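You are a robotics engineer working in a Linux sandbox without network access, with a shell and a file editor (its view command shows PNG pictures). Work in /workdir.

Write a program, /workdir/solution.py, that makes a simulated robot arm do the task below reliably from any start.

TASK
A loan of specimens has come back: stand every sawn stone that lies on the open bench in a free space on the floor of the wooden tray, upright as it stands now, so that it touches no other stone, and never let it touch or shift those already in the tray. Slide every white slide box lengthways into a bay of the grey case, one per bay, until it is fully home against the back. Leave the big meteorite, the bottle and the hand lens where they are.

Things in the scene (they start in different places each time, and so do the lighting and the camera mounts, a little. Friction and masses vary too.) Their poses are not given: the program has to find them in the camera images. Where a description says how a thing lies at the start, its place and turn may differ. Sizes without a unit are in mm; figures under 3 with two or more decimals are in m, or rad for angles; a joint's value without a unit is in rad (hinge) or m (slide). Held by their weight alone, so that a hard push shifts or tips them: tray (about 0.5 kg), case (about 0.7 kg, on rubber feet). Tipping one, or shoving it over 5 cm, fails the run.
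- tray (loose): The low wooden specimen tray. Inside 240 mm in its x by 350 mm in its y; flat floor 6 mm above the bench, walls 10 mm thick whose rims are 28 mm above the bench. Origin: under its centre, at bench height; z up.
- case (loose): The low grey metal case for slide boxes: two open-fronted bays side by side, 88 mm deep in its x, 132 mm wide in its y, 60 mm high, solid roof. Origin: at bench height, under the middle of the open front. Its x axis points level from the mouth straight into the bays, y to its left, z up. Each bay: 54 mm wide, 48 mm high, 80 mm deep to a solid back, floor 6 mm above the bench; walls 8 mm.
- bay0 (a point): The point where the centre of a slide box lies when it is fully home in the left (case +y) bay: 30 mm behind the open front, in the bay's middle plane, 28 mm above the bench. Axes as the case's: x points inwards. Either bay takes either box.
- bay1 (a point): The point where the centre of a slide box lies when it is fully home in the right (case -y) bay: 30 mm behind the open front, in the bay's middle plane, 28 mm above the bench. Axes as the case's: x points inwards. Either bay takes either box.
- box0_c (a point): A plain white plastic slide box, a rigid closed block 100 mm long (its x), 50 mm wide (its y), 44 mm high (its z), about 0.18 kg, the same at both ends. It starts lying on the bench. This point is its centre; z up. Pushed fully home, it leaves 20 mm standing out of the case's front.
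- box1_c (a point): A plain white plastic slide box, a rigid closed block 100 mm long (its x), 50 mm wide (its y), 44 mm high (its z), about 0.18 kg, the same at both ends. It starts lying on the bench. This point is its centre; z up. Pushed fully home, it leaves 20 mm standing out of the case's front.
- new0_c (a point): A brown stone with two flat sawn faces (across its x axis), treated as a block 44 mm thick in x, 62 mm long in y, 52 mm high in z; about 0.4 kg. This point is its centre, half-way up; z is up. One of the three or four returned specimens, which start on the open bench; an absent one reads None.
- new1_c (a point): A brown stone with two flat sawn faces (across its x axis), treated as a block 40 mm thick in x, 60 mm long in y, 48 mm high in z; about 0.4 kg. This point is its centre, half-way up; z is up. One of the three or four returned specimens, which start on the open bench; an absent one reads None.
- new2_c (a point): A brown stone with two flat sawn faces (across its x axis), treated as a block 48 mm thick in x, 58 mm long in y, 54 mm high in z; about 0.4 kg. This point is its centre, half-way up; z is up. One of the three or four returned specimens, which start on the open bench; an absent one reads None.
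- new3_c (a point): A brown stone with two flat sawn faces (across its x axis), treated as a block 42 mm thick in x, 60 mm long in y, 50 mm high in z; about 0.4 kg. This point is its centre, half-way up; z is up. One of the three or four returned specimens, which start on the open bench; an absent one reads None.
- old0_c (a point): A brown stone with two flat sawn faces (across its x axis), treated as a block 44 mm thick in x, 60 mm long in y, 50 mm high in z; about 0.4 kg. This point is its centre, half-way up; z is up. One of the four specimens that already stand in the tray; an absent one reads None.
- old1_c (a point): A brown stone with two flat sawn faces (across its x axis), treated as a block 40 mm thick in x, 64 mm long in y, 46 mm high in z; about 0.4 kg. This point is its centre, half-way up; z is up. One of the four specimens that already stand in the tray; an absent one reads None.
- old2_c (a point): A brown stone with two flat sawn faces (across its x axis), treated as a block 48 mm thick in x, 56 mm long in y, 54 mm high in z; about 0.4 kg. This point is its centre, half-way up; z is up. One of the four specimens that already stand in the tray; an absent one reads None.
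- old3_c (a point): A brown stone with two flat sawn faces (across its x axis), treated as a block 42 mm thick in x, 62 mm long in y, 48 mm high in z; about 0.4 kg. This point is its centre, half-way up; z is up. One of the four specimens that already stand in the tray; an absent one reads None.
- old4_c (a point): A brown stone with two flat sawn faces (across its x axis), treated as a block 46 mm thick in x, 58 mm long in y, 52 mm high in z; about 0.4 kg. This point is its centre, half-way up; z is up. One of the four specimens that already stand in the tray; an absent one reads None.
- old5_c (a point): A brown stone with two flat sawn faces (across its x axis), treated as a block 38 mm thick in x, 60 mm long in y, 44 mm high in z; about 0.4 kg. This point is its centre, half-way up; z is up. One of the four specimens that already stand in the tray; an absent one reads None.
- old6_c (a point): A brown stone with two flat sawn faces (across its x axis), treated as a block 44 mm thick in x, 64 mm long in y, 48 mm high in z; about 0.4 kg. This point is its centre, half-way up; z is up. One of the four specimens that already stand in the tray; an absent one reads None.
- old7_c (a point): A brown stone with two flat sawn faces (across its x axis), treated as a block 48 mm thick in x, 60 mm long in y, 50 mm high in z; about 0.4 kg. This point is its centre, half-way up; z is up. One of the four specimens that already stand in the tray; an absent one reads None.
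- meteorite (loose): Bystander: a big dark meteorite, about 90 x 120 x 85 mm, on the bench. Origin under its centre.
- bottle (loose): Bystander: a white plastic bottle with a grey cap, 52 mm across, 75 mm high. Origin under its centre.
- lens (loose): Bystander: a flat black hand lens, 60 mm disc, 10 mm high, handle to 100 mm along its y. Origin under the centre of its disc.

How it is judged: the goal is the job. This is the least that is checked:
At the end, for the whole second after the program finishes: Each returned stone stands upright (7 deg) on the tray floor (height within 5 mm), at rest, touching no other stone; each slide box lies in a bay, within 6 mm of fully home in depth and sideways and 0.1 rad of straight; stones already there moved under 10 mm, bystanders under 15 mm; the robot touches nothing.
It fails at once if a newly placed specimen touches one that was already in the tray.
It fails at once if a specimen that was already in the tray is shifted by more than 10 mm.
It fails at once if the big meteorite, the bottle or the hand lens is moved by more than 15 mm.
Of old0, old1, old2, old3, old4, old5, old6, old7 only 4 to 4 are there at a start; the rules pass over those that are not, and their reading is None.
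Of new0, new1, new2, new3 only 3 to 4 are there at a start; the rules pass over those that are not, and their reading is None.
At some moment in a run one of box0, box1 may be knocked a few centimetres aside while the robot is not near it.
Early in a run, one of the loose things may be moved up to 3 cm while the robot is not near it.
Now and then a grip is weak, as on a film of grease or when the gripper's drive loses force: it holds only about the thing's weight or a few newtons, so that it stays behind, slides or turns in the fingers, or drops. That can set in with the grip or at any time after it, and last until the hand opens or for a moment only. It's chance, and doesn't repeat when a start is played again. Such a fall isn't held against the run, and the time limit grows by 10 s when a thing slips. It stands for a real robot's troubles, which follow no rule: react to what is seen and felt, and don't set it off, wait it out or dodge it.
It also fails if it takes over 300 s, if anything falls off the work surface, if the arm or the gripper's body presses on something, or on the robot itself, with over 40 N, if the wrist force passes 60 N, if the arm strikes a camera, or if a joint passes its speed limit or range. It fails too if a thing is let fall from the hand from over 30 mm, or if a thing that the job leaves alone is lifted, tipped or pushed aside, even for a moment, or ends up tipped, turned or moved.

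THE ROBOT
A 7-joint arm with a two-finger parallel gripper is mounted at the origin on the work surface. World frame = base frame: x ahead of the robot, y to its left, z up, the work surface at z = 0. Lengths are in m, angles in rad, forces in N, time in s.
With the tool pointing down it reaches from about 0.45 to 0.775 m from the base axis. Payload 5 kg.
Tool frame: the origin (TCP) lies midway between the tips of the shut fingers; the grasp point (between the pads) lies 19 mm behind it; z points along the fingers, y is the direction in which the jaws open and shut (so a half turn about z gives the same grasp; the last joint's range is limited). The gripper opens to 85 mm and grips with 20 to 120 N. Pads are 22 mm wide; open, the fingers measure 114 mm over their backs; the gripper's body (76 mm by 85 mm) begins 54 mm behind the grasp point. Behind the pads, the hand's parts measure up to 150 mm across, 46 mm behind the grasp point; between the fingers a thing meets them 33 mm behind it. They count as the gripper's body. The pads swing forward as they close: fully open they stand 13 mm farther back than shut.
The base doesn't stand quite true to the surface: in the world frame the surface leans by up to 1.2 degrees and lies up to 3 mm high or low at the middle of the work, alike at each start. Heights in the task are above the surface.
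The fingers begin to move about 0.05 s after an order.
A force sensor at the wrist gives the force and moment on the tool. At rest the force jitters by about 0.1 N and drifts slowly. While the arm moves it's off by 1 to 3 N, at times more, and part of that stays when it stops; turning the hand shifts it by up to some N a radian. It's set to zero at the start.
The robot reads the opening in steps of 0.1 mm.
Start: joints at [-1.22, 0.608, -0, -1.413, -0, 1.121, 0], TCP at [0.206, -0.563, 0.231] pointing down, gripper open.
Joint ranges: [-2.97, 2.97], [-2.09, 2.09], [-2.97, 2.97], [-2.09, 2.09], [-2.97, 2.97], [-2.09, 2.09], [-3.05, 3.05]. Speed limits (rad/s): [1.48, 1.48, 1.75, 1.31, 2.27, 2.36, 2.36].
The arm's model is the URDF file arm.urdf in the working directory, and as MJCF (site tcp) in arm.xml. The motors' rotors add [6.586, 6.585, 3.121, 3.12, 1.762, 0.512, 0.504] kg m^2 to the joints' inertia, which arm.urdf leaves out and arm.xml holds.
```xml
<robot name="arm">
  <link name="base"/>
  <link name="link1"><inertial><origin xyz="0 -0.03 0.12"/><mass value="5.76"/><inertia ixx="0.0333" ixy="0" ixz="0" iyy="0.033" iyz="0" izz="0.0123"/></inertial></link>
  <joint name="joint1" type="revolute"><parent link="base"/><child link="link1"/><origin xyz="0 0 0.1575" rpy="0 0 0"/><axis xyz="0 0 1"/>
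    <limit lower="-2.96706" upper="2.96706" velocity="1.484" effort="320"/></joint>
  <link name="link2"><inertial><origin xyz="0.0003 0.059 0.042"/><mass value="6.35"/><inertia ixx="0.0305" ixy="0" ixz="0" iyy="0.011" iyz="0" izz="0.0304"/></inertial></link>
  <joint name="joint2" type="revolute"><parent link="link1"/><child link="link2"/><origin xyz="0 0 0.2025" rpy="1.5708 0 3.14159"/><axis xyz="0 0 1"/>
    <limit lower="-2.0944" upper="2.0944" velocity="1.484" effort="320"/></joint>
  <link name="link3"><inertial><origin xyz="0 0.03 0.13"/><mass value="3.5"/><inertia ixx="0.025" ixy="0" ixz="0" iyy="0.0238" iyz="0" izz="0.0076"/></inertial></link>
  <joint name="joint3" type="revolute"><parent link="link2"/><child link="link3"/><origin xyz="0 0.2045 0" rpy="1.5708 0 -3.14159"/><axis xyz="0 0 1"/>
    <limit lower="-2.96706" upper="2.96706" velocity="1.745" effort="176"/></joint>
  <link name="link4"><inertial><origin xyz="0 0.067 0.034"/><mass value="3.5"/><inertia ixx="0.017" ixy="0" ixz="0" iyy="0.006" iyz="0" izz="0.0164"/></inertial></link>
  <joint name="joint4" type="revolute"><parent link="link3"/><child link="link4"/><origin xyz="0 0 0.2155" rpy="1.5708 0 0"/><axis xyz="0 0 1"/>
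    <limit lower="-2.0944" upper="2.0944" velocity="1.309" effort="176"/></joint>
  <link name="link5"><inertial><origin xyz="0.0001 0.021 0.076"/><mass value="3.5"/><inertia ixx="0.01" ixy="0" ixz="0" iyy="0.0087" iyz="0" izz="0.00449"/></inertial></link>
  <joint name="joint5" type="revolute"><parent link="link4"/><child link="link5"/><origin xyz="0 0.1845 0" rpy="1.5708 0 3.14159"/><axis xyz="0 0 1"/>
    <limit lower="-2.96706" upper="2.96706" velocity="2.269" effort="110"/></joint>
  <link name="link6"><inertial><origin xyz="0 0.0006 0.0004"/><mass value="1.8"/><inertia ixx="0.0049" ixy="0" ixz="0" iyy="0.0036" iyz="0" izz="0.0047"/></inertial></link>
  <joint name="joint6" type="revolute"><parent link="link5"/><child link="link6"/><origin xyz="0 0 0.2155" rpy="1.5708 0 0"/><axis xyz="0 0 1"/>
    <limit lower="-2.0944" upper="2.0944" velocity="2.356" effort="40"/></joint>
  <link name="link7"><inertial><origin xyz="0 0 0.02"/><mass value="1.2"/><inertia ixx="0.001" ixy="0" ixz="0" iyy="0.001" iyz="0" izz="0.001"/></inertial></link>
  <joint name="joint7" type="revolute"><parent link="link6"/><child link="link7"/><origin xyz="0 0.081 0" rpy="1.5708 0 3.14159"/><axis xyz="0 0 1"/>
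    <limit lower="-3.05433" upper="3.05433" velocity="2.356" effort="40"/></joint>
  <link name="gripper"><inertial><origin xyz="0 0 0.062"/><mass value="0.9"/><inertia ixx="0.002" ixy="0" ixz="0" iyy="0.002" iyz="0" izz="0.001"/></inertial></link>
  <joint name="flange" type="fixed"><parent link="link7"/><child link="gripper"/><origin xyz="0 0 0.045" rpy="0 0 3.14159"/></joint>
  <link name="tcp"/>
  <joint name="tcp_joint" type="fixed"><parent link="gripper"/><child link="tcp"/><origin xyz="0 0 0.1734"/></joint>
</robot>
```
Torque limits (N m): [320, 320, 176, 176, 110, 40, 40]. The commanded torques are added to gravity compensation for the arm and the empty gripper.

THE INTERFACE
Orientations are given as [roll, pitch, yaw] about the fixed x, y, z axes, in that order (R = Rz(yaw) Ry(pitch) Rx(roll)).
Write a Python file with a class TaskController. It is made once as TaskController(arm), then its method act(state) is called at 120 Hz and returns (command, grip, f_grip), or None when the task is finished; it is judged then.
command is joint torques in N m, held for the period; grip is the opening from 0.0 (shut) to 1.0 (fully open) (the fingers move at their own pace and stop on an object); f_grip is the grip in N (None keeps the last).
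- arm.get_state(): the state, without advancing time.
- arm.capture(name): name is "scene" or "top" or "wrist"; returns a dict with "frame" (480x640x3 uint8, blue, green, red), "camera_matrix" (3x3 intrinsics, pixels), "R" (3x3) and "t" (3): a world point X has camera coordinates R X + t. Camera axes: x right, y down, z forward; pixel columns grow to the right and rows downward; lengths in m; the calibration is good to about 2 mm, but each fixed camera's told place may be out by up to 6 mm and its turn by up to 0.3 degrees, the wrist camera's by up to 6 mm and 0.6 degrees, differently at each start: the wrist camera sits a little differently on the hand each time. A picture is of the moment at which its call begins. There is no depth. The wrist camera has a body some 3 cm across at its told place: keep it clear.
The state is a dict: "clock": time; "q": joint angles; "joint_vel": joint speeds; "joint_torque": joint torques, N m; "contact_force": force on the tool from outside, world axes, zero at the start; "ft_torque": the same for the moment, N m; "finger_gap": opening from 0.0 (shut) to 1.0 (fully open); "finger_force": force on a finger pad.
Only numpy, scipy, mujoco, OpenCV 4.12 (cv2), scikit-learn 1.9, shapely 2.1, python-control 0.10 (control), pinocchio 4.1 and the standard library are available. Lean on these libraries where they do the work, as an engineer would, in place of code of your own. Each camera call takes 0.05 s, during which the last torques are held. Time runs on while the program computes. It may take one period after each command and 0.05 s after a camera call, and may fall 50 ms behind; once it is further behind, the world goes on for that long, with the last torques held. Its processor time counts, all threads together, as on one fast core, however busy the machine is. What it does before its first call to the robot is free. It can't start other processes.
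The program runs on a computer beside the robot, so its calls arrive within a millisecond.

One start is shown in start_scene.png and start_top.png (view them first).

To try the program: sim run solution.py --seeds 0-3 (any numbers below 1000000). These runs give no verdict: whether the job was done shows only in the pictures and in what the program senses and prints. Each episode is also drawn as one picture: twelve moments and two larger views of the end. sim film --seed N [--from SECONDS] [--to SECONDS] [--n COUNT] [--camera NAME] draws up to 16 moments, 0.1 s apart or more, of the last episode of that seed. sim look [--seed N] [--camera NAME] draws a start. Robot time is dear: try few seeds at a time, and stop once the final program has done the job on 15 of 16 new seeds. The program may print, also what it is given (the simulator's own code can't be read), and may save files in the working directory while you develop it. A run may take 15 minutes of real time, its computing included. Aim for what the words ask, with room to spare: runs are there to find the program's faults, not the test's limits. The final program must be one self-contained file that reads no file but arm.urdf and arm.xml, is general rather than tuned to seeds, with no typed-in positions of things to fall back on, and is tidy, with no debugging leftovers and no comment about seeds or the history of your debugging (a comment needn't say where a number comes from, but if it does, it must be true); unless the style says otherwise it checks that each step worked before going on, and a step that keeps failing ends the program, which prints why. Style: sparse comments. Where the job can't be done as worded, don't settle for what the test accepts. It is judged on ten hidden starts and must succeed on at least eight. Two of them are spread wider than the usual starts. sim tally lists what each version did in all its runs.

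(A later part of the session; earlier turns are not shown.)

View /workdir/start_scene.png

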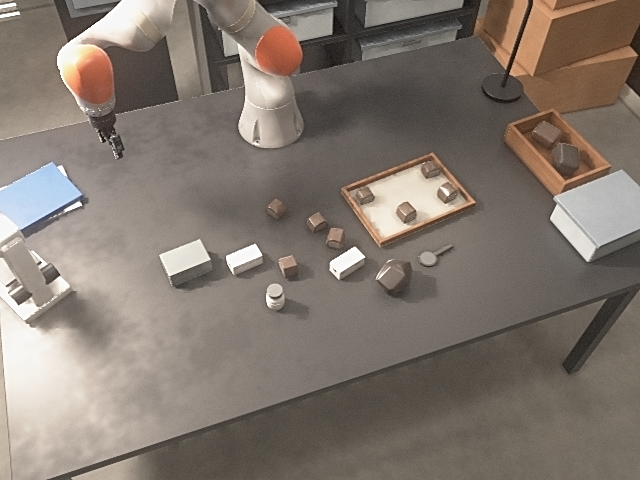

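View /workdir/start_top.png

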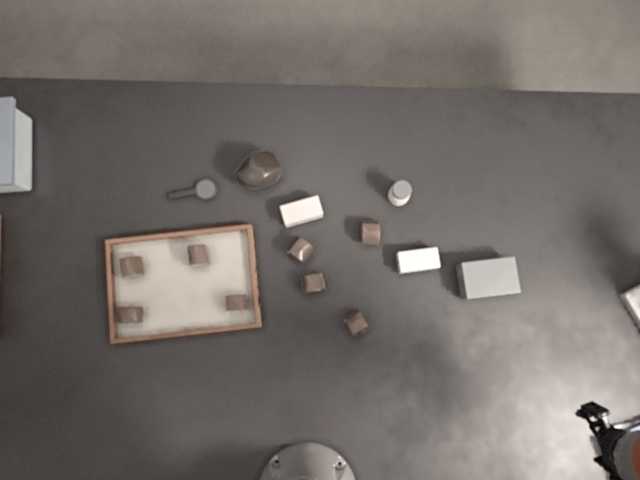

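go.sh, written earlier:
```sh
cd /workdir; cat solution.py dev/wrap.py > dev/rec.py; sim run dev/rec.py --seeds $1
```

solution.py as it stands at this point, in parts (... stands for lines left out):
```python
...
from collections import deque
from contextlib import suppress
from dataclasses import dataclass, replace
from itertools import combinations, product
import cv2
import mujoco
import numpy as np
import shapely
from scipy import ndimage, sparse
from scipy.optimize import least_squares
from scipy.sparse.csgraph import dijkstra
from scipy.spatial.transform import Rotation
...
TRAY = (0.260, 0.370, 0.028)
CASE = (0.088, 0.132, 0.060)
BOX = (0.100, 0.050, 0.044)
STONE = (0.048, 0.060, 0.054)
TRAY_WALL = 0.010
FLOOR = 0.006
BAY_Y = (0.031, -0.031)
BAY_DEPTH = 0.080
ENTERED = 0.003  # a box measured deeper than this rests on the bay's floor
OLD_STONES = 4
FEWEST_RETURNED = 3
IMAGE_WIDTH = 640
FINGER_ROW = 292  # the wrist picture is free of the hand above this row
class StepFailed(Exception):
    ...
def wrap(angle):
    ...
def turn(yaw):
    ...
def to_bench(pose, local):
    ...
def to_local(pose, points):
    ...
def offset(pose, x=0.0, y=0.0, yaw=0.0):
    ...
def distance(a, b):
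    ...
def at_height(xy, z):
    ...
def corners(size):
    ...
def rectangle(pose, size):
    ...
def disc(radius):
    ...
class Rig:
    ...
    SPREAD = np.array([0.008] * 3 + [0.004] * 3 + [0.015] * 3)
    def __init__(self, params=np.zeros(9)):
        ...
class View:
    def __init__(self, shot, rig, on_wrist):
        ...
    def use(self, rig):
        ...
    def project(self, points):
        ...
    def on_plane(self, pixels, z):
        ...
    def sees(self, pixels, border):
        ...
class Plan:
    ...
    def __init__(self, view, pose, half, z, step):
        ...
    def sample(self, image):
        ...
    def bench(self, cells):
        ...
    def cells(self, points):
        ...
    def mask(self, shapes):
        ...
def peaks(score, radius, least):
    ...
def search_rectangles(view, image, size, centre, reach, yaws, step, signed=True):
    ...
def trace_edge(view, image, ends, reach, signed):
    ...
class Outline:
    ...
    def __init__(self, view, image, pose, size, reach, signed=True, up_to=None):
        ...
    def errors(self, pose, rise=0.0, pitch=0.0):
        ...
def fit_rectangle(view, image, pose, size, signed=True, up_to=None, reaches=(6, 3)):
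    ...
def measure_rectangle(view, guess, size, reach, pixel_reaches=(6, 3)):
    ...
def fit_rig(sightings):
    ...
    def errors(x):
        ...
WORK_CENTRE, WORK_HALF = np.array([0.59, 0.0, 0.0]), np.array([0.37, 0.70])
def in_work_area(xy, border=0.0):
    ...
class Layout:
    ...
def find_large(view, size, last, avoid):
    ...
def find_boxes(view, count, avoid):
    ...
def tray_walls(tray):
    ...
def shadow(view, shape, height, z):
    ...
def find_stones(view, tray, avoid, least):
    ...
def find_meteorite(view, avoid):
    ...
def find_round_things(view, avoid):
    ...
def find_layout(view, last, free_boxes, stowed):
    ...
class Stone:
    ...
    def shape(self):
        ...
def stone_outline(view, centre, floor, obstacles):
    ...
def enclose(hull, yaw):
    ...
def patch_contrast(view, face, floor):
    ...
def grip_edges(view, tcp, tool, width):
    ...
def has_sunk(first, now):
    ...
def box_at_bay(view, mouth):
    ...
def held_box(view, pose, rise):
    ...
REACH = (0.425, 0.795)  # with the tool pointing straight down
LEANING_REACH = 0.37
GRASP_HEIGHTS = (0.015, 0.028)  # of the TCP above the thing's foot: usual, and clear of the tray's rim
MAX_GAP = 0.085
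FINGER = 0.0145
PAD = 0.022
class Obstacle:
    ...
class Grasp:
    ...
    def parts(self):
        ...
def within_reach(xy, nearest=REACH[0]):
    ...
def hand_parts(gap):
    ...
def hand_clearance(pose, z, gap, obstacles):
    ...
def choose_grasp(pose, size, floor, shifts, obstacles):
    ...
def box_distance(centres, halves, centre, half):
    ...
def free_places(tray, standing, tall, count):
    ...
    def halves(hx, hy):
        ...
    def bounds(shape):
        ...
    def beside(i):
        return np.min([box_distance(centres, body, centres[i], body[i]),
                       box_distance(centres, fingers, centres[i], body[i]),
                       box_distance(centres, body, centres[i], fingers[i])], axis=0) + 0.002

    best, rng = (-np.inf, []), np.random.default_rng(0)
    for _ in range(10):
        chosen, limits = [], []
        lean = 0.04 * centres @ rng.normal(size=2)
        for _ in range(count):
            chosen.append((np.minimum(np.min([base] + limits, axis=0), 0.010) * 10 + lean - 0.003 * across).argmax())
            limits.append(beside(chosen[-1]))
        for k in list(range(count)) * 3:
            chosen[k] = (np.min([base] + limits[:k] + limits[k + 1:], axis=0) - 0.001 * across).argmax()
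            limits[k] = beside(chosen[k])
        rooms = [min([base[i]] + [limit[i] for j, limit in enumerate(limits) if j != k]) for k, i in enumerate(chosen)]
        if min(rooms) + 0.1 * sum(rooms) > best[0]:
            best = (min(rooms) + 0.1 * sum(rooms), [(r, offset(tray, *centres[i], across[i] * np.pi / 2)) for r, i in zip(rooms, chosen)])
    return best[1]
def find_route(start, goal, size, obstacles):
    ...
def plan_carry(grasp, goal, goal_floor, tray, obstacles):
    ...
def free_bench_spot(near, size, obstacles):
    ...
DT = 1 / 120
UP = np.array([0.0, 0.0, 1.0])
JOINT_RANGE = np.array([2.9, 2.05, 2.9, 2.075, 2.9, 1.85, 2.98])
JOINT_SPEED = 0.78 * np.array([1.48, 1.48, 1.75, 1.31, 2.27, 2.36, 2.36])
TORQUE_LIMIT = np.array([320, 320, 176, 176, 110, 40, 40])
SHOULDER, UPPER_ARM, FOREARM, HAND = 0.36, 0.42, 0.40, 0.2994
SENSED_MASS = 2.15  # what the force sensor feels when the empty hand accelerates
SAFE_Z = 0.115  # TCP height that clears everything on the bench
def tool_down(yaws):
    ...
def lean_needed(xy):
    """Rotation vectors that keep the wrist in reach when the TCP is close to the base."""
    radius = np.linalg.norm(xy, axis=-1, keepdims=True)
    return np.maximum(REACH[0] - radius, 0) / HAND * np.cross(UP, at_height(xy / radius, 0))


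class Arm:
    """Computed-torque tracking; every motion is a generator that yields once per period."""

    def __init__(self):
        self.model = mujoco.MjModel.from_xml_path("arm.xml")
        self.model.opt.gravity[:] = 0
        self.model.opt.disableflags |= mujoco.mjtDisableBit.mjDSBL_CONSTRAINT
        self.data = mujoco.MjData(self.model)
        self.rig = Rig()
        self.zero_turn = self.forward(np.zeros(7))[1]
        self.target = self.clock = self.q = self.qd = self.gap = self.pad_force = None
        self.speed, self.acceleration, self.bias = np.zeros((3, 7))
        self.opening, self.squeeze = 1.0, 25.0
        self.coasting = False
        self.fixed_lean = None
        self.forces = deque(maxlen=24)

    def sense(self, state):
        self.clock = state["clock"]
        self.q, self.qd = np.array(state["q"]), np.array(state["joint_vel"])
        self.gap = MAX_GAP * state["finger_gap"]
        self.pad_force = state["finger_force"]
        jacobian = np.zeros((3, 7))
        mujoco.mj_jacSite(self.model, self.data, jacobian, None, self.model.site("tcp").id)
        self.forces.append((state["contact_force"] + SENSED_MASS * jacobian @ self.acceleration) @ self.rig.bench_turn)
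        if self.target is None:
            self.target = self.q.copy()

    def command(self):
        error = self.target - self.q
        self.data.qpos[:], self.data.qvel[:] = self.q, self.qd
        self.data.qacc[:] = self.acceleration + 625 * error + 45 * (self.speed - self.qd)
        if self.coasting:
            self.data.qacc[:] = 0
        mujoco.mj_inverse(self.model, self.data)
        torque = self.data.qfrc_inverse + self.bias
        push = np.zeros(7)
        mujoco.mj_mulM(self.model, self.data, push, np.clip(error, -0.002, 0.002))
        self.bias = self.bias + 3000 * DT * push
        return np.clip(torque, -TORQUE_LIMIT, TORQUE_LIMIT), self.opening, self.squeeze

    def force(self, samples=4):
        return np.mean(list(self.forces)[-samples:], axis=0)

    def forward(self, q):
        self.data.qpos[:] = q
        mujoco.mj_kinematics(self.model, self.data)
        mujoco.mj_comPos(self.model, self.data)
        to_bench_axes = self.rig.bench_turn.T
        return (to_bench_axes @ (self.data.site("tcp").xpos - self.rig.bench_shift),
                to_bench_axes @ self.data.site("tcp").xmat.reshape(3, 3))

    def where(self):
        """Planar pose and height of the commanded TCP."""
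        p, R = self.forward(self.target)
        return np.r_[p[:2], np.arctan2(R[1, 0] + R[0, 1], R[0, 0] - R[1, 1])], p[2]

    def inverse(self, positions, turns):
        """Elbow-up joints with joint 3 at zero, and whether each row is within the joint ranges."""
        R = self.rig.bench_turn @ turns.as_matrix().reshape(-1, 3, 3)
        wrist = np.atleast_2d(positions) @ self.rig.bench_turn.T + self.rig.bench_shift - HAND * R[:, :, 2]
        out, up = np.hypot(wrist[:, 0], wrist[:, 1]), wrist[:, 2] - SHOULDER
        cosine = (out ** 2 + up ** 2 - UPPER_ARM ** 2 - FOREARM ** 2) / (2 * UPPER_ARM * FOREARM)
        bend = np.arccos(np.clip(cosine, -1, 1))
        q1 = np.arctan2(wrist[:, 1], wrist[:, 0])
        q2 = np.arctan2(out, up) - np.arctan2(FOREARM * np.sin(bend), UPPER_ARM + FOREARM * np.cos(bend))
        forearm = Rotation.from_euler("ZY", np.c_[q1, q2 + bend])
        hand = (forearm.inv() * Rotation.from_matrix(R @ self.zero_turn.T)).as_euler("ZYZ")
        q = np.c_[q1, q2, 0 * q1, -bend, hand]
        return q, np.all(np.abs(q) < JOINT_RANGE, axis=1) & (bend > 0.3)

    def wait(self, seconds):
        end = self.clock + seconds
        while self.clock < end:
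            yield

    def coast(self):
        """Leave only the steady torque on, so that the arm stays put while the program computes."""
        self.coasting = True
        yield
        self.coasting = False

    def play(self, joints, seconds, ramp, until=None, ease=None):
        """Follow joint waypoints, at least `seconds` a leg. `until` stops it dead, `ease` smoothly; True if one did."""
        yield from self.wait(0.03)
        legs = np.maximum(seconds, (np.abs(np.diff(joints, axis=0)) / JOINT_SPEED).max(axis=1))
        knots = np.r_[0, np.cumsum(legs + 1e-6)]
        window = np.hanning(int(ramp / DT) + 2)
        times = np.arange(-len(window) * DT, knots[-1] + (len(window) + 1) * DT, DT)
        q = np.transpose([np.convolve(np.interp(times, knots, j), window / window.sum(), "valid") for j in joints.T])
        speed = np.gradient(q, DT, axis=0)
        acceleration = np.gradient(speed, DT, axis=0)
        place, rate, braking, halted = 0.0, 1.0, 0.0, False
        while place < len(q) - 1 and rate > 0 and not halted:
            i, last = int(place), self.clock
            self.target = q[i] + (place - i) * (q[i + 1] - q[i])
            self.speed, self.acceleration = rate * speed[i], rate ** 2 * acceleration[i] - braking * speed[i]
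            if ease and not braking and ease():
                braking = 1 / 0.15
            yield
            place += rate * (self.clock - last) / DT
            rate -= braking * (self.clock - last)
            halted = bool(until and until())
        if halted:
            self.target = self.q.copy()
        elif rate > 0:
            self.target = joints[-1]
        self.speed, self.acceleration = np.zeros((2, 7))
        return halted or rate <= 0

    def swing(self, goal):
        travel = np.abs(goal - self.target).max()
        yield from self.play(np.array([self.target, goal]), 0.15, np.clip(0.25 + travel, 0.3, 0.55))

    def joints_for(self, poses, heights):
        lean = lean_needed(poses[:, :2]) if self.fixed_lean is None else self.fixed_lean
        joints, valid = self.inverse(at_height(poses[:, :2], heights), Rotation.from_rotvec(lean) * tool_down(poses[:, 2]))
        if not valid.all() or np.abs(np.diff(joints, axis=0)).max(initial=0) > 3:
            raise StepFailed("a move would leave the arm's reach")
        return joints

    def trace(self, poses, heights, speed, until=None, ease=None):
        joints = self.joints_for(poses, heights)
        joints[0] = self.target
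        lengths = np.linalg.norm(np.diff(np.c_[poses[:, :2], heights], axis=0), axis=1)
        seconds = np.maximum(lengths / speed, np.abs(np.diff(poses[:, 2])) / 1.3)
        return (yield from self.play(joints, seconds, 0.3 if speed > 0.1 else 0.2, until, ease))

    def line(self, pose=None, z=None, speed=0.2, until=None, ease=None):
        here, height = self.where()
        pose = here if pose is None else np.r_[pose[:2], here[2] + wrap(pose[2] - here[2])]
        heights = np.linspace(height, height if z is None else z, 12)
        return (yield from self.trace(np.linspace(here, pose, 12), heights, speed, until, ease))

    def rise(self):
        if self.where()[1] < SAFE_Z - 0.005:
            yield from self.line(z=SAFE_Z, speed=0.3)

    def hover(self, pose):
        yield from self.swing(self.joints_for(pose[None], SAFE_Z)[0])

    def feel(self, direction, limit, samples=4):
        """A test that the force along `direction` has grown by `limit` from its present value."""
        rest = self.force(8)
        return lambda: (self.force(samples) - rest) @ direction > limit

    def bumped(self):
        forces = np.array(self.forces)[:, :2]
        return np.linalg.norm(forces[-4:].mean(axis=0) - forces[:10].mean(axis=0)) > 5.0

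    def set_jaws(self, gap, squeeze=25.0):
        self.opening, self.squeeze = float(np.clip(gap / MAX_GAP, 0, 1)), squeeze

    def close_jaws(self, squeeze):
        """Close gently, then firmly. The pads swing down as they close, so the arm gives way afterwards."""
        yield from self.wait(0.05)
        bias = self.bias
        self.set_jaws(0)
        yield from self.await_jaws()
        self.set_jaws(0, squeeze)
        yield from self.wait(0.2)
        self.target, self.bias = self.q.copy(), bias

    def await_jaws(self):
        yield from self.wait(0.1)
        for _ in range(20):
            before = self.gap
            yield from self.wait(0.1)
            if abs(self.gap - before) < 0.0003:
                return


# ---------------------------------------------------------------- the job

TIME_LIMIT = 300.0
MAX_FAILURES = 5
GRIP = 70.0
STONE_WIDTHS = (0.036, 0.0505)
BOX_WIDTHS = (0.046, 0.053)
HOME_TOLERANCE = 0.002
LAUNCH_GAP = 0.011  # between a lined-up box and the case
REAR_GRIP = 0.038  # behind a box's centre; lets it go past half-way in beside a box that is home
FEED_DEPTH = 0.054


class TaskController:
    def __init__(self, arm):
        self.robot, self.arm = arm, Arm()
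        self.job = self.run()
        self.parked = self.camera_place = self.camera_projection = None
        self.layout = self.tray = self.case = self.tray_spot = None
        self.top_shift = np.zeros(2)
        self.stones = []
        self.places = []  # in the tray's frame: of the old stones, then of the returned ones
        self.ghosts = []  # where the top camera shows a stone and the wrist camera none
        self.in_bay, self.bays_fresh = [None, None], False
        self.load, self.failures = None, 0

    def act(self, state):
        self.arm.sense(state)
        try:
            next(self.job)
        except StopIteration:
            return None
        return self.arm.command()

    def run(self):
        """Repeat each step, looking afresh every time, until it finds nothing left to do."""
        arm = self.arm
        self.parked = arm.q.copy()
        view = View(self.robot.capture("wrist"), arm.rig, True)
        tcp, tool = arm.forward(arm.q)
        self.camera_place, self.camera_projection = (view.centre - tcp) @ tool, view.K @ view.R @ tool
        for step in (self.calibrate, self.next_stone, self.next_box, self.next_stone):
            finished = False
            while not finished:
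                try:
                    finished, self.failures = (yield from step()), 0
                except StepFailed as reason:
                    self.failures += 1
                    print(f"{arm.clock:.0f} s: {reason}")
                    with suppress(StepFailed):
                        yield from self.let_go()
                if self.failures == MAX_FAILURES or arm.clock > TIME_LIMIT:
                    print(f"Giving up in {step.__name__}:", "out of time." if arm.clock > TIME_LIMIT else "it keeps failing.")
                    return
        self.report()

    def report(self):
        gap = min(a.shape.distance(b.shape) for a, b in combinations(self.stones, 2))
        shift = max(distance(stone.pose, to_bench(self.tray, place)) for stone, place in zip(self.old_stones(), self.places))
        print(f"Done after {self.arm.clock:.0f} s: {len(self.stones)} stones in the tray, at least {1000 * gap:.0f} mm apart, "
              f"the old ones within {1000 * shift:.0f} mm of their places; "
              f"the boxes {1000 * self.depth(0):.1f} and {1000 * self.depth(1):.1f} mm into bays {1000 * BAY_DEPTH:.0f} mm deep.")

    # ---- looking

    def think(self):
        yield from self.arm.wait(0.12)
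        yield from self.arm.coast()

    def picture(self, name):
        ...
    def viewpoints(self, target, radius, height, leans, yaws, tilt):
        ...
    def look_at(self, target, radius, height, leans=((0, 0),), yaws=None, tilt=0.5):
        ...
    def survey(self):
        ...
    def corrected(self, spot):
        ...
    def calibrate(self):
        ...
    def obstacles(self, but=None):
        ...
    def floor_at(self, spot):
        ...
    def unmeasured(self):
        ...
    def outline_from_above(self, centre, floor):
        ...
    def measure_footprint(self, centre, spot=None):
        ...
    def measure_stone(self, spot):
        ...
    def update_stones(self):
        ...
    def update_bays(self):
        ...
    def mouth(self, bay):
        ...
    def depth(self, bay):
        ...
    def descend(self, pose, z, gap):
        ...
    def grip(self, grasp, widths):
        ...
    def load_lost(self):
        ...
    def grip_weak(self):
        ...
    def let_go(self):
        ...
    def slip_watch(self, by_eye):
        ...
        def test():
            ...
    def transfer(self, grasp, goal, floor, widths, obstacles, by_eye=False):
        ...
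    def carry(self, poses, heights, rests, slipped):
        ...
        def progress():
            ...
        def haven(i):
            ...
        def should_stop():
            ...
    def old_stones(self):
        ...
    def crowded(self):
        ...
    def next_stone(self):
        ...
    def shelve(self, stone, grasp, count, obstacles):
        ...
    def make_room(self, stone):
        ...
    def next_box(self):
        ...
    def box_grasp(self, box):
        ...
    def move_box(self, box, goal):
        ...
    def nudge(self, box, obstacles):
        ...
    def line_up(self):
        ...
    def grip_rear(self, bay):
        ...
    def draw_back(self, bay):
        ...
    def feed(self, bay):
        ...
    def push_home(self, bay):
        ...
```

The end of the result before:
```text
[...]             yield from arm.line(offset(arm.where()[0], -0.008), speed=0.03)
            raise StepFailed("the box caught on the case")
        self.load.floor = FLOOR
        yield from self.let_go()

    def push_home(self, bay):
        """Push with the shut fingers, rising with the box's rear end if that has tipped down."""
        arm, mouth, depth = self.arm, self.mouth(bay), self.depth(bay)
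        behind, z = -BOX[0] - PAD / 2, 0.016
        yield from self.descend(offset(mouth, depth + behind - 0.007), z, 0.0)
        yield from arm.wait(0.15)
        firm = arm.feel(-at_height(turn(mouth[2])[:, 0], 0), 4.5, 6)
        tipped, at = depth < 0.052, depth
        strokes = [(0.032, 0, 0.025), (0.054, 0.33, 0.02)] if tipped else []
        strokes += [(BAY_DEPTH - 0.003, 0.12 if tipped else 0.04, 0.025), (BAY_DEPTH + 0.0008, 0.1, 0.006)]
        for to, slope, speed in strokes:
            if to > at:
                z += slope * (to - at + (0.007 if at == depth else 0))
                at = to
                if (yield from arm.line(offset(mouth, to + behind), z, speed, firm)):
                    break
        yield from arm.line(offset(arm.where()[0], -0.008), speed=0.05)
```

```bash
cd /workdir && cp solution.py dev/before_tidy.py && awk 'length>120 {print NR": "$0}' solution.py; cat dev/ed.py
```

```text
292:     return (radius > 0.33) & (radius < 0.98) & np.all(np.abs(xy[..., :2] - WORK_CENTRE[:2]) < WORK_HALF - border, axis=-1)
357:         if (inside[cell[1], cell[0]] or in_work_area(centre)) and all(distance(centre, other) > 0.035 for other in stones):
596:     x, y, across = (g.ravel() for g in np.meshgrid(np.arange(-0.09, 0.091, 0.004), np.arange(-0.144, 0.145, 0.004), (0, 1)))
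635:             best = (min(rooms) + 0.1 * sum(rooms), [(r, offset(tray, *centres[i], across[i] * np.pi / 2)) for r, i in zip(rooms, chosen)])
649:         apart = step * ndimage.distance_transform_edt(~shapely.contains_xy(shape, grid[..., 0], grid[..., 1])) + step / 2
671:     """Along a low carry: the thing's poses, the heights of its foot, and the floor where it could be set down (else nan)."""
685:             for end, stretch in ((0, slice(0, 10)), (-1, slice(-10, None))):  # a neighbour at either end is no reason to climb
844:         joints, valid = self.inverse(at_height(poses[:, :2], heights), Rotation.from_rotvec(lean) * tool_down(poses[:, 2]))
952:                     print(f"Giving up in {step.__name__}:", "out of time." if arm.clock > TIME_LIMIT else "it keeps failing.")
958:         shift = max(distance(stone.pose, to_bench(self.tray, place)) for stone, place in zip(self.old_stones(), self.places))
959:         print(f"Done after {self.arm.clock:.0f} s: {len(self.stones)} stones in the tray, at least {1000 * gap:.0f} mm apart, "
961:               f"the boxes {1000 * self.depth(0):.1f} and {1000 * self.depth(1):.1f} mm into bays {1000 * BAY_DEPTH:.0f} mm deep.")
1011:         self.layout.stones = [s for s in self.layout.stones if all(distance(self.corrected(s), g) > 0.008 for g in self.ghosts)]
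1021:                       ((-1.5, (-0.08, 0)), (-0.8, (-0.11, 0)), (0, (-0.03, -0.17)), (0.6, (-0.05, 0.16)), (1.5, (-0.08, 0)))]
1058:         stones += [(shapely.Point(self.corrected(spot)).buffer(0.032, 4), self.floor_at(spot)) for spot in self.unmeasured()]
1118:             if distance(self.corrected(spot), stone.pose) < 0.014 and (stone.spot is None or distance(spot, stone.spot) < 0.0045):
1141:         view = yield from self.look_at(np.r_[offset(guess, -0.028)[:2], CASE[2]], 0.05, 0.30, yaws=guess[2] + np.array([0, np.pi]))
1280:         return [min(self.stones, key=lambda s: distance(s.pose, to_bench(self.tray, place))) for place in self.places[:OLD_STONES]]
1369:         return choose_grasp(box, BOX[:2], 0.0, (0, 0.012, -0.012, 0.024, -0.024, 0.036, -0.036), self.obstacles(but=box))
1391:         for way, stroke, (yaw, finger) in product((0, np.pi), (0.03, 0.055, 0.08, 0.11), ((0, PAD / 2), (np.pi / 2, FINGER))):
1468:         if (yield from arm.line(offset(mouth, *from_nose + (FEED_DEPTH, 0, 0)), speed=0.03, until=caught, ease=self.grip_weak)):
s=open('/workdir/solution.py').read()
def rep(a,b,n=1):
    global s
    assert s.count(a)==n,(a,s.count(a)); s=s.replace(a,b)
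def between(a,b,new):
    global s
    i=s.index(a); j=s.index(b,i); s=s[:i]+new+s[j:]
def save(): open('/workdir/solution.py','w').write(s)
```

```bash
cd /workdir && cat > dev/e99.py <<'EOF'
exec(open('/workdir/dev/ed.py').read())
rep("""    return (radius > 0.33) & (radius < 0.98) & np.all(np.abs(xy[..., :2] - WORK_CENTRE[:2]) < WORK_HALF - border, axis=-1)
""","""    on_bench = np.all(np.abs(xy[..., :2] - WORK_CENTRE[:2]) < WORK_HALF - border, axis=-1)
    return on_bench & (radius > 0.33) & (radius < 0.98)
""")
rep("""        if (inside[cell[1], cell[0]] or in_work_area(centre)) and all(distance(centre, other) > 0.035 for other in stones):
""","""        apart = all(distance(centre, other) > 0.035 for other in stones)
        if apart and (inside[cell[1], cell[0]] or in_work_area(centre)):
""")
rep("""    x, y, across = (g.ravel() for g in np.meshgrid(np.arange(-0.09, 0.091, 0.004), np.arange(-0.144, 0.145, 0.004), (0, 1)))
""","""    grid = np.meshgrid(np.arange(-0.09, 0.091, 0.004), np.arange(-0.144, 0.145, 0.004), (0, 1))
    x, y, across = (g.ravel() for g in grid)
""")
rep("""        lean = 0.04 * centres @ rng.normal(size=2)
""","""        preference = 0.04 * centres @ rng.normal(size=2) - 0.003 * across
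""")
rep("* 10 + lean - 0.003 * across).argmax())","* 10 + preference).argmax())")
rep("""        if min(rooms) + 0.1 * sum(rooms) > best[0]:
            best = (min(rooms) + 0.1 * sum(rooms), [(r, offset(tray, *centres[i], across[i] * np.pi / 2)) for r, i in zip(rooms, chosen)])
""","""        score = min(rooms) + 0.1 * sum(rooms)
        if score > best[0]:
            best = (score, [(r, offset(tray, *centres[i], across[i] * np.pi / 2)) for r, i in zip(rooms, chosen)])
""")
rep("""        apart = step * ndimage.distance_transform_edt(~shapely.contains_xy(shape, grid[..., 0], grid[..., 1])) + step / 2
""","""        outside = ~shapely.contains_xy(shape, grid[..., 0], grid[..., 1])
        apart = step * ndimage.distance_transform_edt(outside) + step / 2
""")
rep('''    """Along a low carry: the thing's poses, the heights of its foot, and the floor where it could be set down (else nan)."""''',
'''    """Along a low carry: the thing's poses, its foot's heights, and the floor it could stand on (else nan)."""''')
rep("""            for end, stretch in ((0, slice(0, 10)), (-1, slice(-10, None))):  # a neighbour at either end is no reason to climb
""","""            # A neighbour at either end is no reason to climb.
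            for end, stretch in ((0, slice(0, 10)), (-1, slice(-10, None))):
""")
rep("""        joints, valid = self.inverse(at_height(poses[:, :2], heights), Rotation.from_rotvec(lean) * tool_down(poses[:, 2]))
""","""        turns = Rotation.from_rotvec(lean) * tool_down(poses[:, 2])
        joints, valid = self.inverse(at_height(poses[:, :2], heights), turns)
""")
rep("""                    print(f"Giving up in {step.__name__}:", "out of time." if arm.clock > TIME_LIMIT else "it keeps failing.")
""","""                    why = "out of time" if arm.clock > TIME_LIMIT else "it keeps failing"
                    print(f"Giving up in {step.__name__}: {why}.")
""")
between("        shift = max(distance(stone.pose, to_bench(self.tray, place))","\n    # ---- looking",
'''        shift = max(distance(stone.pose, to_bench(self.tray, place))
                    for stone, place in zip(self.old_stones(), self.places))
        print(f"Done after {self.arm.clock:.0f} s: {len(self.stones)} stones in the tray, "
              f"at least {1000 * gap:.0f} mm apart, the old ones within {1000 * shift:.0f} mm of their places; "
              f"the boxes {1000 * self.depth(0):.1f} and {1000 * self.depth(1):.1f} mm "
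              f"into bays {1000 * BAY_DEPTH:.0f} mm deep.")
''')
rep("""        self.layout.stones = [s for s in self.layout.stones if all(distance(self.corrected(s), g) > 0.008 for g in self.ghosts)]
""","""        self.layout.stones = [spot for spot in self.layout.stones
                              if all(distance(self.corrected(spot), g) > 0.008 for g in self.ghosts)]
""")
rep("""                      ((-1.5, (-0.08, 0)), (-0.8, (-0.11, 0)), (0, (-0.03, -0.17)), (0.6, (-0.05, 0.16)), (1.5, (-0.08, 0)))]
""","""                      ((-1.5, (-0.08, 0)), (-0.8, (-0.11, 0)), (0, (-0.03, -0.17)),
                       (0.6, (-0.05, 0.16)), (1.5, (-0.08, 0)))]
""")
rep("""        stones += [(shapely.Point(self.corrected(spot)).buffer(0.032, 4), self.floor_at(spot)) for spot in self.unmeasured()]
""","""        stones += [(shapely.Point(self.corrected(spot)).buffer(0.032, 4), self.floor_at(spot))
                   for spot in self.unmeasured()]
""")
rep("""            if distance(self.corrected(spot), stone.pose) < 0.014 and (stone.spot is None or distance(spot, stone.spot) < 0.0045):
""","""            unmoved = stone.spot is None or distance(spot, stone.spot) < 0.0045
            if unmoved and distance(self.corrected(spot), stone.pose) < 0.014:
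""")
rep("""        view = yield from self.look_at(np.r_[offset(guess, -0.028)[:2], CASE[2]], 0.05, 0.30, yaws=guess[2] + np.array([0, np.pi]))
""","""        front = np.r_[offset(guess, -0.028)[:2], CASE[2]]
        view = yield from self.look_at(front, 0.05, 0.30, yaws=guess[2] + np.array([0, np.pi]))
""")
rep("""        return [min(self.stones, key=lambda s: distance(s.pose, to_bench(self.tray, place))) for place in self.places[:OLD_STONES]]
""","""        places = to_bench(self.tray, self.places[:OLD_STONES])
        return [min(self.stones, key=lambda stone: distance(stone.pose, place)) for place in places]
""")
rep("""        return choose_grasp(box, BOX[:2], 0.0, (0, 0.012, -0.012, 0.024, -0.024, 0.036, -0.036), self.obstacles(but=box))
""","""        shifts = (0, 0.012, -0.012, 0.024, -0.024, 0.036, -0.036)
        return choose_grasp(box, BOX[:2], 0.0, shifts, self.obstacles(but=box))
""")
rep("""        for way, stroke, (yaw, finger) in product((0, np.pi), (0.03, 0.055, 0.08, 0.11), ((0, PAD / 2), (np.pi / 2, FINGER))):
""","""        pushers = ((0, PAD / 2), (np.pi / 2, FINGER))  # the hand's turn, and the fingers' half length along the push
        for way, stroke, (yaw, finger) in product((0, np.pi), (0.03, 0.055, 0.08, 0.11), pushers):
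""")
rep("""        if (yield from arm.line(offset(mouth, *from_nose + (FEED_DEPTH, 0, 0)), speed=0.03, until=caught, ease=self.grip_weak)):
""","""        fed = offset(mouth, *from_nose + (FEED_DEPTH, 0, 0))
        if (yield from arm.line(fed, speed=0.03, until=caught, ease=self.grip_weak)):
""")
save()
EOF
python dev/e99.py && awk 'length>120 {print NR": "$0}' solution.py; python -m py_compile solution.py && python -m pyflakes solution.py 2>&1 | head; md5sum solution.py; time sim run solution.py --seeds 200-203
```

```text
f46d9748a801f0d54b170be1e880d8a6  solution.py
seed 200: ran (141.53 s, 1.59 s of it while the program computed)
  peaks (forces smoothed over 0.04 s; joint_speed as a share of its limit): {'wrist_N': 17.81, 'joint_speed': 0.79}
  printed:
    Done after 140 s: 7 stones in the tray, at least 19 mm apart, the old ones within 0 mm of their places; the boxes 79.8 and 79.9 mm into bays 80 mm deep.
seed 201: ran (138.54 s, 1.68 s of it while the program computed)
  peaks (forces smoothed over 0.04 s; joint_speed as a share of its limit): {'wrist_N': 16.94, 'joint_speed': 0.78}
  printed:
    Done after 137 s: 7 stones in the tray, at least 18 mm apart, the old ones within 0 mm of their places; the boxes 80.7 and 80.8 mm into bays 80 mm deep.
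seed 202: ran (167.74 s, 1.95 s of it while the program computed)
  peaks (forces smoothed over 0.04 s; joint_speed as a share of its limit): {'wrist_N': 18.38, 'joint_speed': 0.79}
  printed:
    100 s: the grip is weak; setting the load down to grip it again
    Done after 166 s: 8 stones in the tray, at least 19 mm apart, the old ones within 0 mm of their places; the boxes 80.2 and 80.4 mm into bays 80 mm deep.
seed 203: ran (189.17 s, 2.28 s of it while the program computed)
  peaks (forces smoothed over 0.04 s; joint_speed as a share of its limit): {'wrist_N': 14.89, 'joint_speed': 0.78}
  printed:
    30 s: the load slipped in the fingers
    155 s: the box is not where it should be in the fingers
    163 s: the box is not where it should be in the fingers
    170 s: the box is not where it should be in the fingers
    178 s: the box is not where it should be in the fingers
    185 s: the box is not where it should be in the fingers
    Giving up in next_box: it keeps failing.
seed 200 drawn, picture: /workdir/pics/film_23_200.png
seed 201 drawn, picture: /workdir/pics/film_23_201.png
seed 202 drawn, picture: /workdir/pics/film_23_202.png
seed 203 drawn, picture: /workdir/pics/film_23_203.png
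4 run

real	4m8.353s
user	0m0.022s
sys	0m0.017s
```

View /workdir/pics/film_23_203.png

```bash
cd /workdir && cat dev/wrap.py dev/go.sh dev/lib.py; sim film --seed 203 --from 148 --to 158 --n 12 --camera wrist
```

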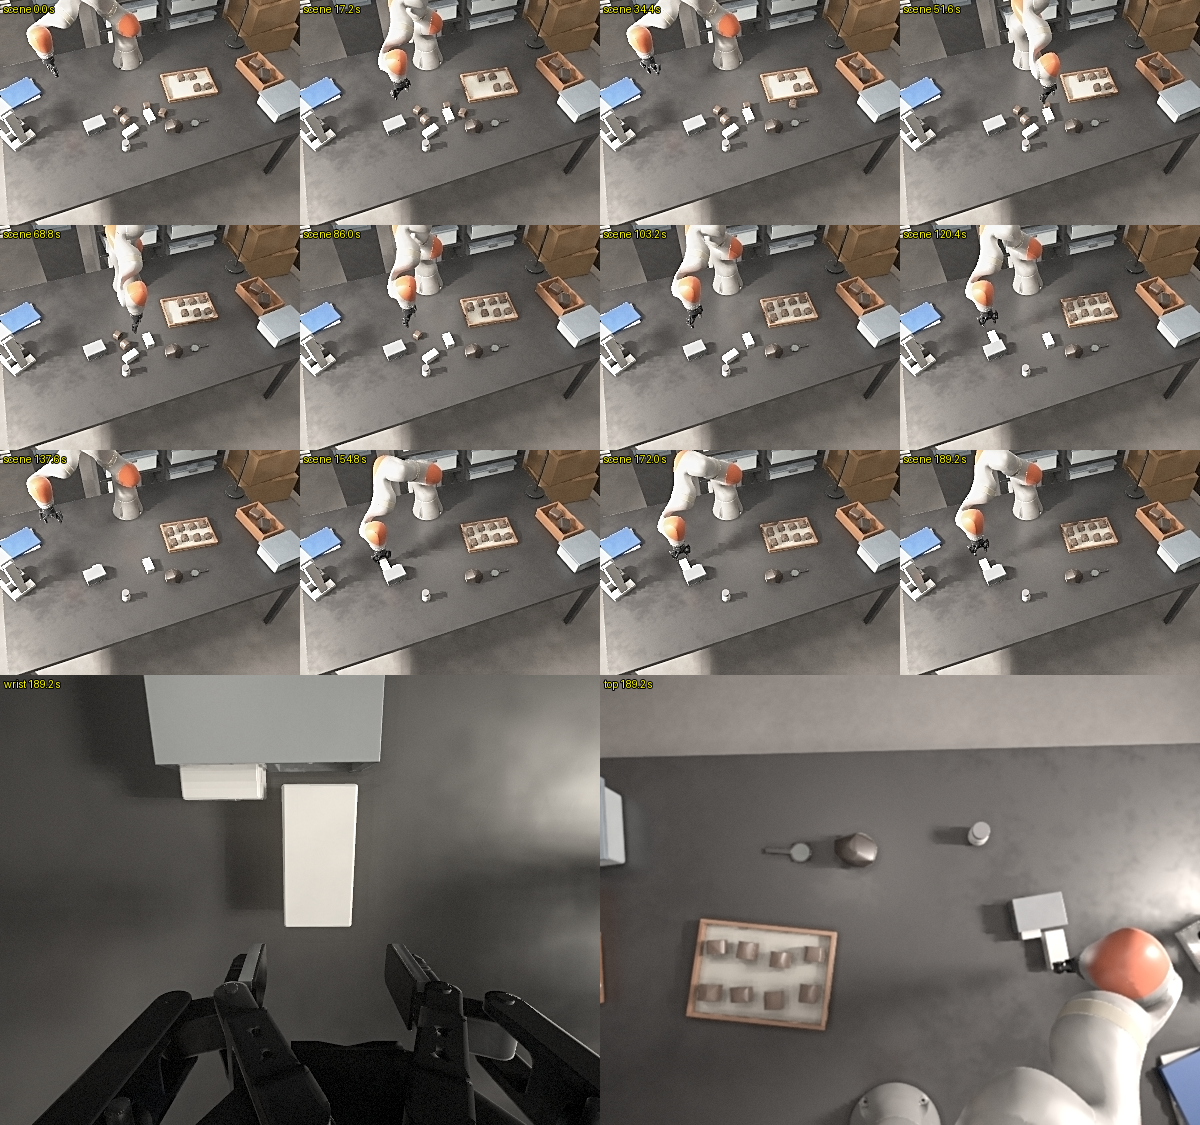

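```text

# ======== development recorder
import pickle as _pk, time as _tm, traceback as _tb
np.set_printoptions(precision=4,suppress=True,linewidth=170)
_Base=TaskController; _REC={'log':[],'shots':[],'calls':[]}; _C=[None]
def _spy(name,show=None):
    f=globals()[name]
    def g(*a,**k):
        t=_tm.process_time()
        try: r=f(*a,**k)
        except StepFailed as e:
            print(f'  {_C[0].arm.clock:.1f} {name} FAILED',e); _REC['calls'].append((name,_C[0].arm.clock,_slim(a),None,0)); raise
        _REC['calls'].append((name,_C[0].arm.clock,_slim(a),_slim(r),_tm.process_time()-t))
        if show: print(f'  {_C[0].arm.clock:.1f} {name}',show(r,*a))
        return r
    globals()[name]=g
def _slim(x):
    if isinstance(x,View): return ('view',x.shot['i'])
    if isinstance(x,np.ndarray): return x if x.size<40000 else None
    if isinstance(x,(list,tuple)): return [_slim(y) for y in x]
    if isinstance(x,dict): return {k:_slim(v) for k,v in x.items() if k!='frame'}
    if isinstance(x,(Obstacle,Stone,Layout,Rig,Outline,Grasp)): return _slim(vars(x))
    return x if isinstance(x,(int,float,str,type(None),shapely.Geometry,np.generic)) else None
_spy('fit_rig',lambda r,*a:(r[0].params,round(r[2],2)))
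_spy('patch_contrast',lambda r,*a:round(r,3)); _spy('has_sunk'); _spy('stone_outline'); _spy('choose_grasp')
_spy('find_layout'); _spy('plan_carry',lambda r,*a:(len(r[1]),round(r[1].max(),3))); _spy('free_places',lambda r,*a:np.array([p[0] for p in r]))
_spy('held_box',lambda r,*a:r); _spy('measure_rectangle'); _spy('box_at_bay',lambda r,v,m:None if r is None else np.r_[to_local(m,r[:2])+(.05,0),r[2]-m[2]])
class _R:
    def __init__(s,r): s.r=r
    def capture(s,n):
        c=dict(s.r.capture(n)); c['i']=len(_REC['shots']); c['name']=n; c['clock']=_C[0].arm.clock; c['rig']=_C[0].arm.rig.params; c['gap']=_C[0].arm.gap; c['tcp']=_C[0].arm.forward(_C[0].arm.q); _REC['shots'].append(c); return c
class TaskController(_Base):
    def __init__(s,arm): super().__init__(_R(arm)); _C[0]=s
    def act(s,st):
        try: r=super().act(st)
        except Exception: print(_tb.format_exc()); r=None
        a=s.arm
        if r is not None:
            p=a.forward(a.q)[0]; _REC['log'].append(np.r_[st['clock'],p,st['contact_force'],a.gap,st['finger_force'],a.opening,st['ft_torque'],a.target-a.q,a.forces[-1]])
        else:
            n='dev/r%d'%(_tm.time()*100%1e7); _REC['log']=np.array(_REC['log'])
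            fr=[c.pop('frame') for c in _REC['shots']]
            for k in range(0,len(fr),60): np.save(n+'_%d.npy'%(k//60),np.array(fr[k:k+60]))
            _pk.dump(_REC,open(n+'.pkl','wb')); print(n)
        return r
cd /workdir; cat solution.py dev/wrap.py > dev/rec.py; sim run dev/rec.py --seeds $1
import pickle,glob,sys,time
exec(open('/workdir/solution.py').read())
np.set_printoptions(precision=4,suppress=True,linewidth=170)
def load(n):
    R=pickle.load(open(f'/workdir/dev/{n}.pkl','rb')); F=np.concatenate([np.load(f) for f in sorted(glob.glob(f'/workdir/dev/{n}_*.npy'))])
    for s,f in zip(R['shots'],F): s['frame']=f
    return R
def view(R,i): s=R['shots'][i]; return View(s,Rig(s['rig']),s['name']=='wrist')
def sheet(ims,n,path='/workdir/dev/z.png'):
    ims=list(ims)
    while len(ims)%n: ims.append(ims[0]*0)
    cv2.imwrite(path,np.vstack([np.hstack(ims[i:i+n]) for i in range(0,len(ims),n)]))
def shots(R,t0,t1):
    return [cv2.putText(s['frame'].copy(),f"{s['clock']:.1f} #{s['i']}",(5,20),0,.7,(0,255,255),2) for s in R['shots'] if t0<=s['clock']<=t1]
def plot(W,path='/workdir/dev/m.png'):
    import matplotlib; matplotlib.use('Agg'); import matplotlib.pyplot as P
    f,A=P.subplots(3,len(W),figsize=(6*len(W),11),squeeze=False)
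    for a,(R,t0,t1) in zip(A.T,W):
        L=R['log']; L=L[(L[:,0]>t0)&(L[:,0]<t1)]; t=L[:,0]
        a[0].plot(t,L[:,4:7]); a[0].grid(); a[1].plot(t,(L[:,1:4]-[*L[len(L)//2,1:3],0])*1000); a[1].set_ylim(-80,120); a[1].grid(); a[2].plot(t,L[:,7]*1000,t,L[:,8]); a[2].grid()
    P.tight_layout(); P.savefig(path,dpi=80)
picture: /workdir/pics/part_0_203.png
```

View /workdir/pics/part_0_203.png

```bash
cd /workdir && bash dev/go.sh 203 | tail -40
```

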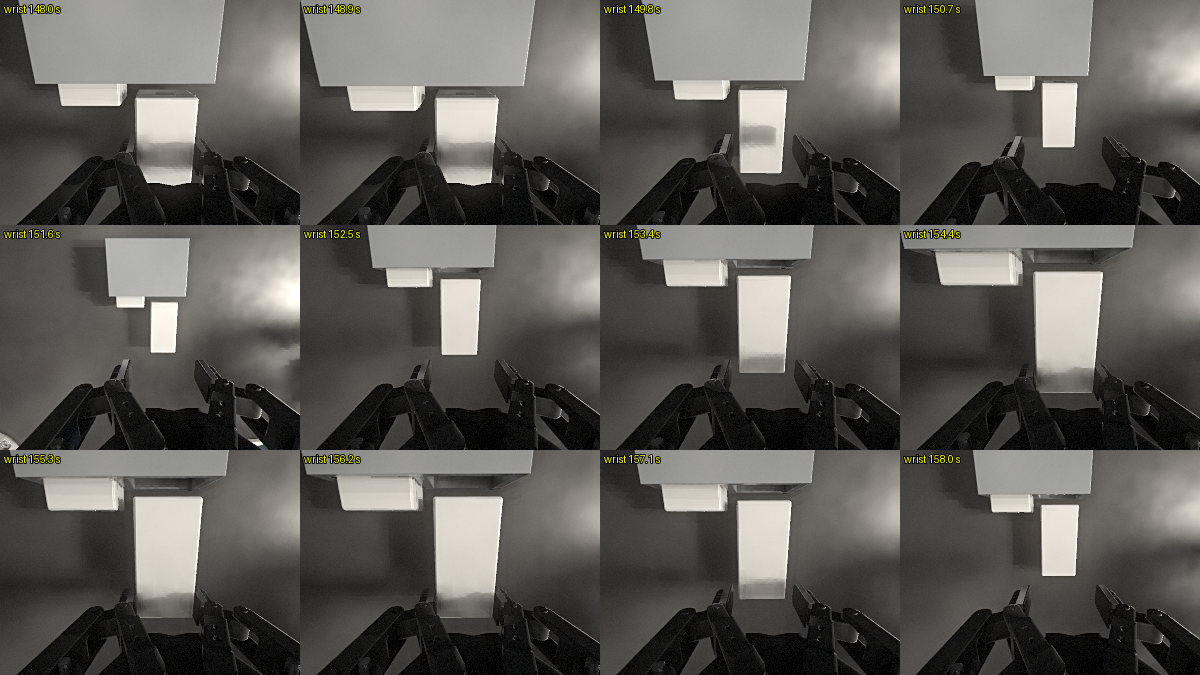

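```text
      94.3 box_at_bay None
      97.8 plan_carry (72, np.float64(0.016))
      108.2 box_at_bay [-0.0099 -0.0006 -0.0044]
      108.2 box_at_bay None
      111.8 held_box [ 0.4551 -0.3845  0.1363 -0.0061  0.022 ]
      112.5 held_box [ 0.4551 -0.3845  0.1357  0.0018  0.0237]
      118.1 box_at_bay [0.054  0.0003 0.0097]
      118.1 box_at_bay None
      125.3 box_at_bay [ 0.0801 -0.0001  0.0003]
      125.3 box_at_bay None
      128.7 plan_carry (100, np.float64(0.016))
      140.1 box_at_bay [ 0.0804  0.     -0.0007]
      140.1 box_at_bay [-0.0097  0.0002  0.0003]
      143.6 held_box None
      144.2 held_box None
    144 s: the box is not where it should be in the fingers
      147.5 box_at_bay [ 0.0803  0.0003 -0.0022]
      147.5 box_at_bay [-0.0095 -0.0002 -0.0056]
      150.9 held_box None
      151.6 held_box [ 0.464  -0.4457  0.1333  0.0013  0.0153]
    152 s: the box is not where it should be in the fingers
      154.8 box_at_bay [ 0.0801 -0.0004 -0.0017]
      154.8 box_at_bay [-0.0097 -0.0003 -0.0047]
      158.3 held_box None
      158.9 held_box [ 0.4641 -0.4458  0.1325  0.0015  0.0173]
    159 s: the box is not where it should be in the fingers
      162.3 box_at_bay [ 0.0804 -0.0004 -0.0069]
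      162.3 box_at_bay [-0.0095 -0.0002  0.0007]
      165.8 held_box None
      166.4 held_box None
    166 s: the box is not where it should be in the fingers
      169.7 box_at_bay [ 0.0803  0.0001 -0.0009]
      169.7 box_at_bay [-0.0097 -0.0004 -0.0068]
      173.2 held_box None
      173.8 held_box [ 0.4641 -0.4459  0.1323  0.0014  0.0167]
    174 s: the box is not where it should be in the fingers
    Giving up in next_box: it keeps failing.
    dev/r2329560
seed 203 drawn, picture: /workdir/pics/film_24_203.png
1 run
```

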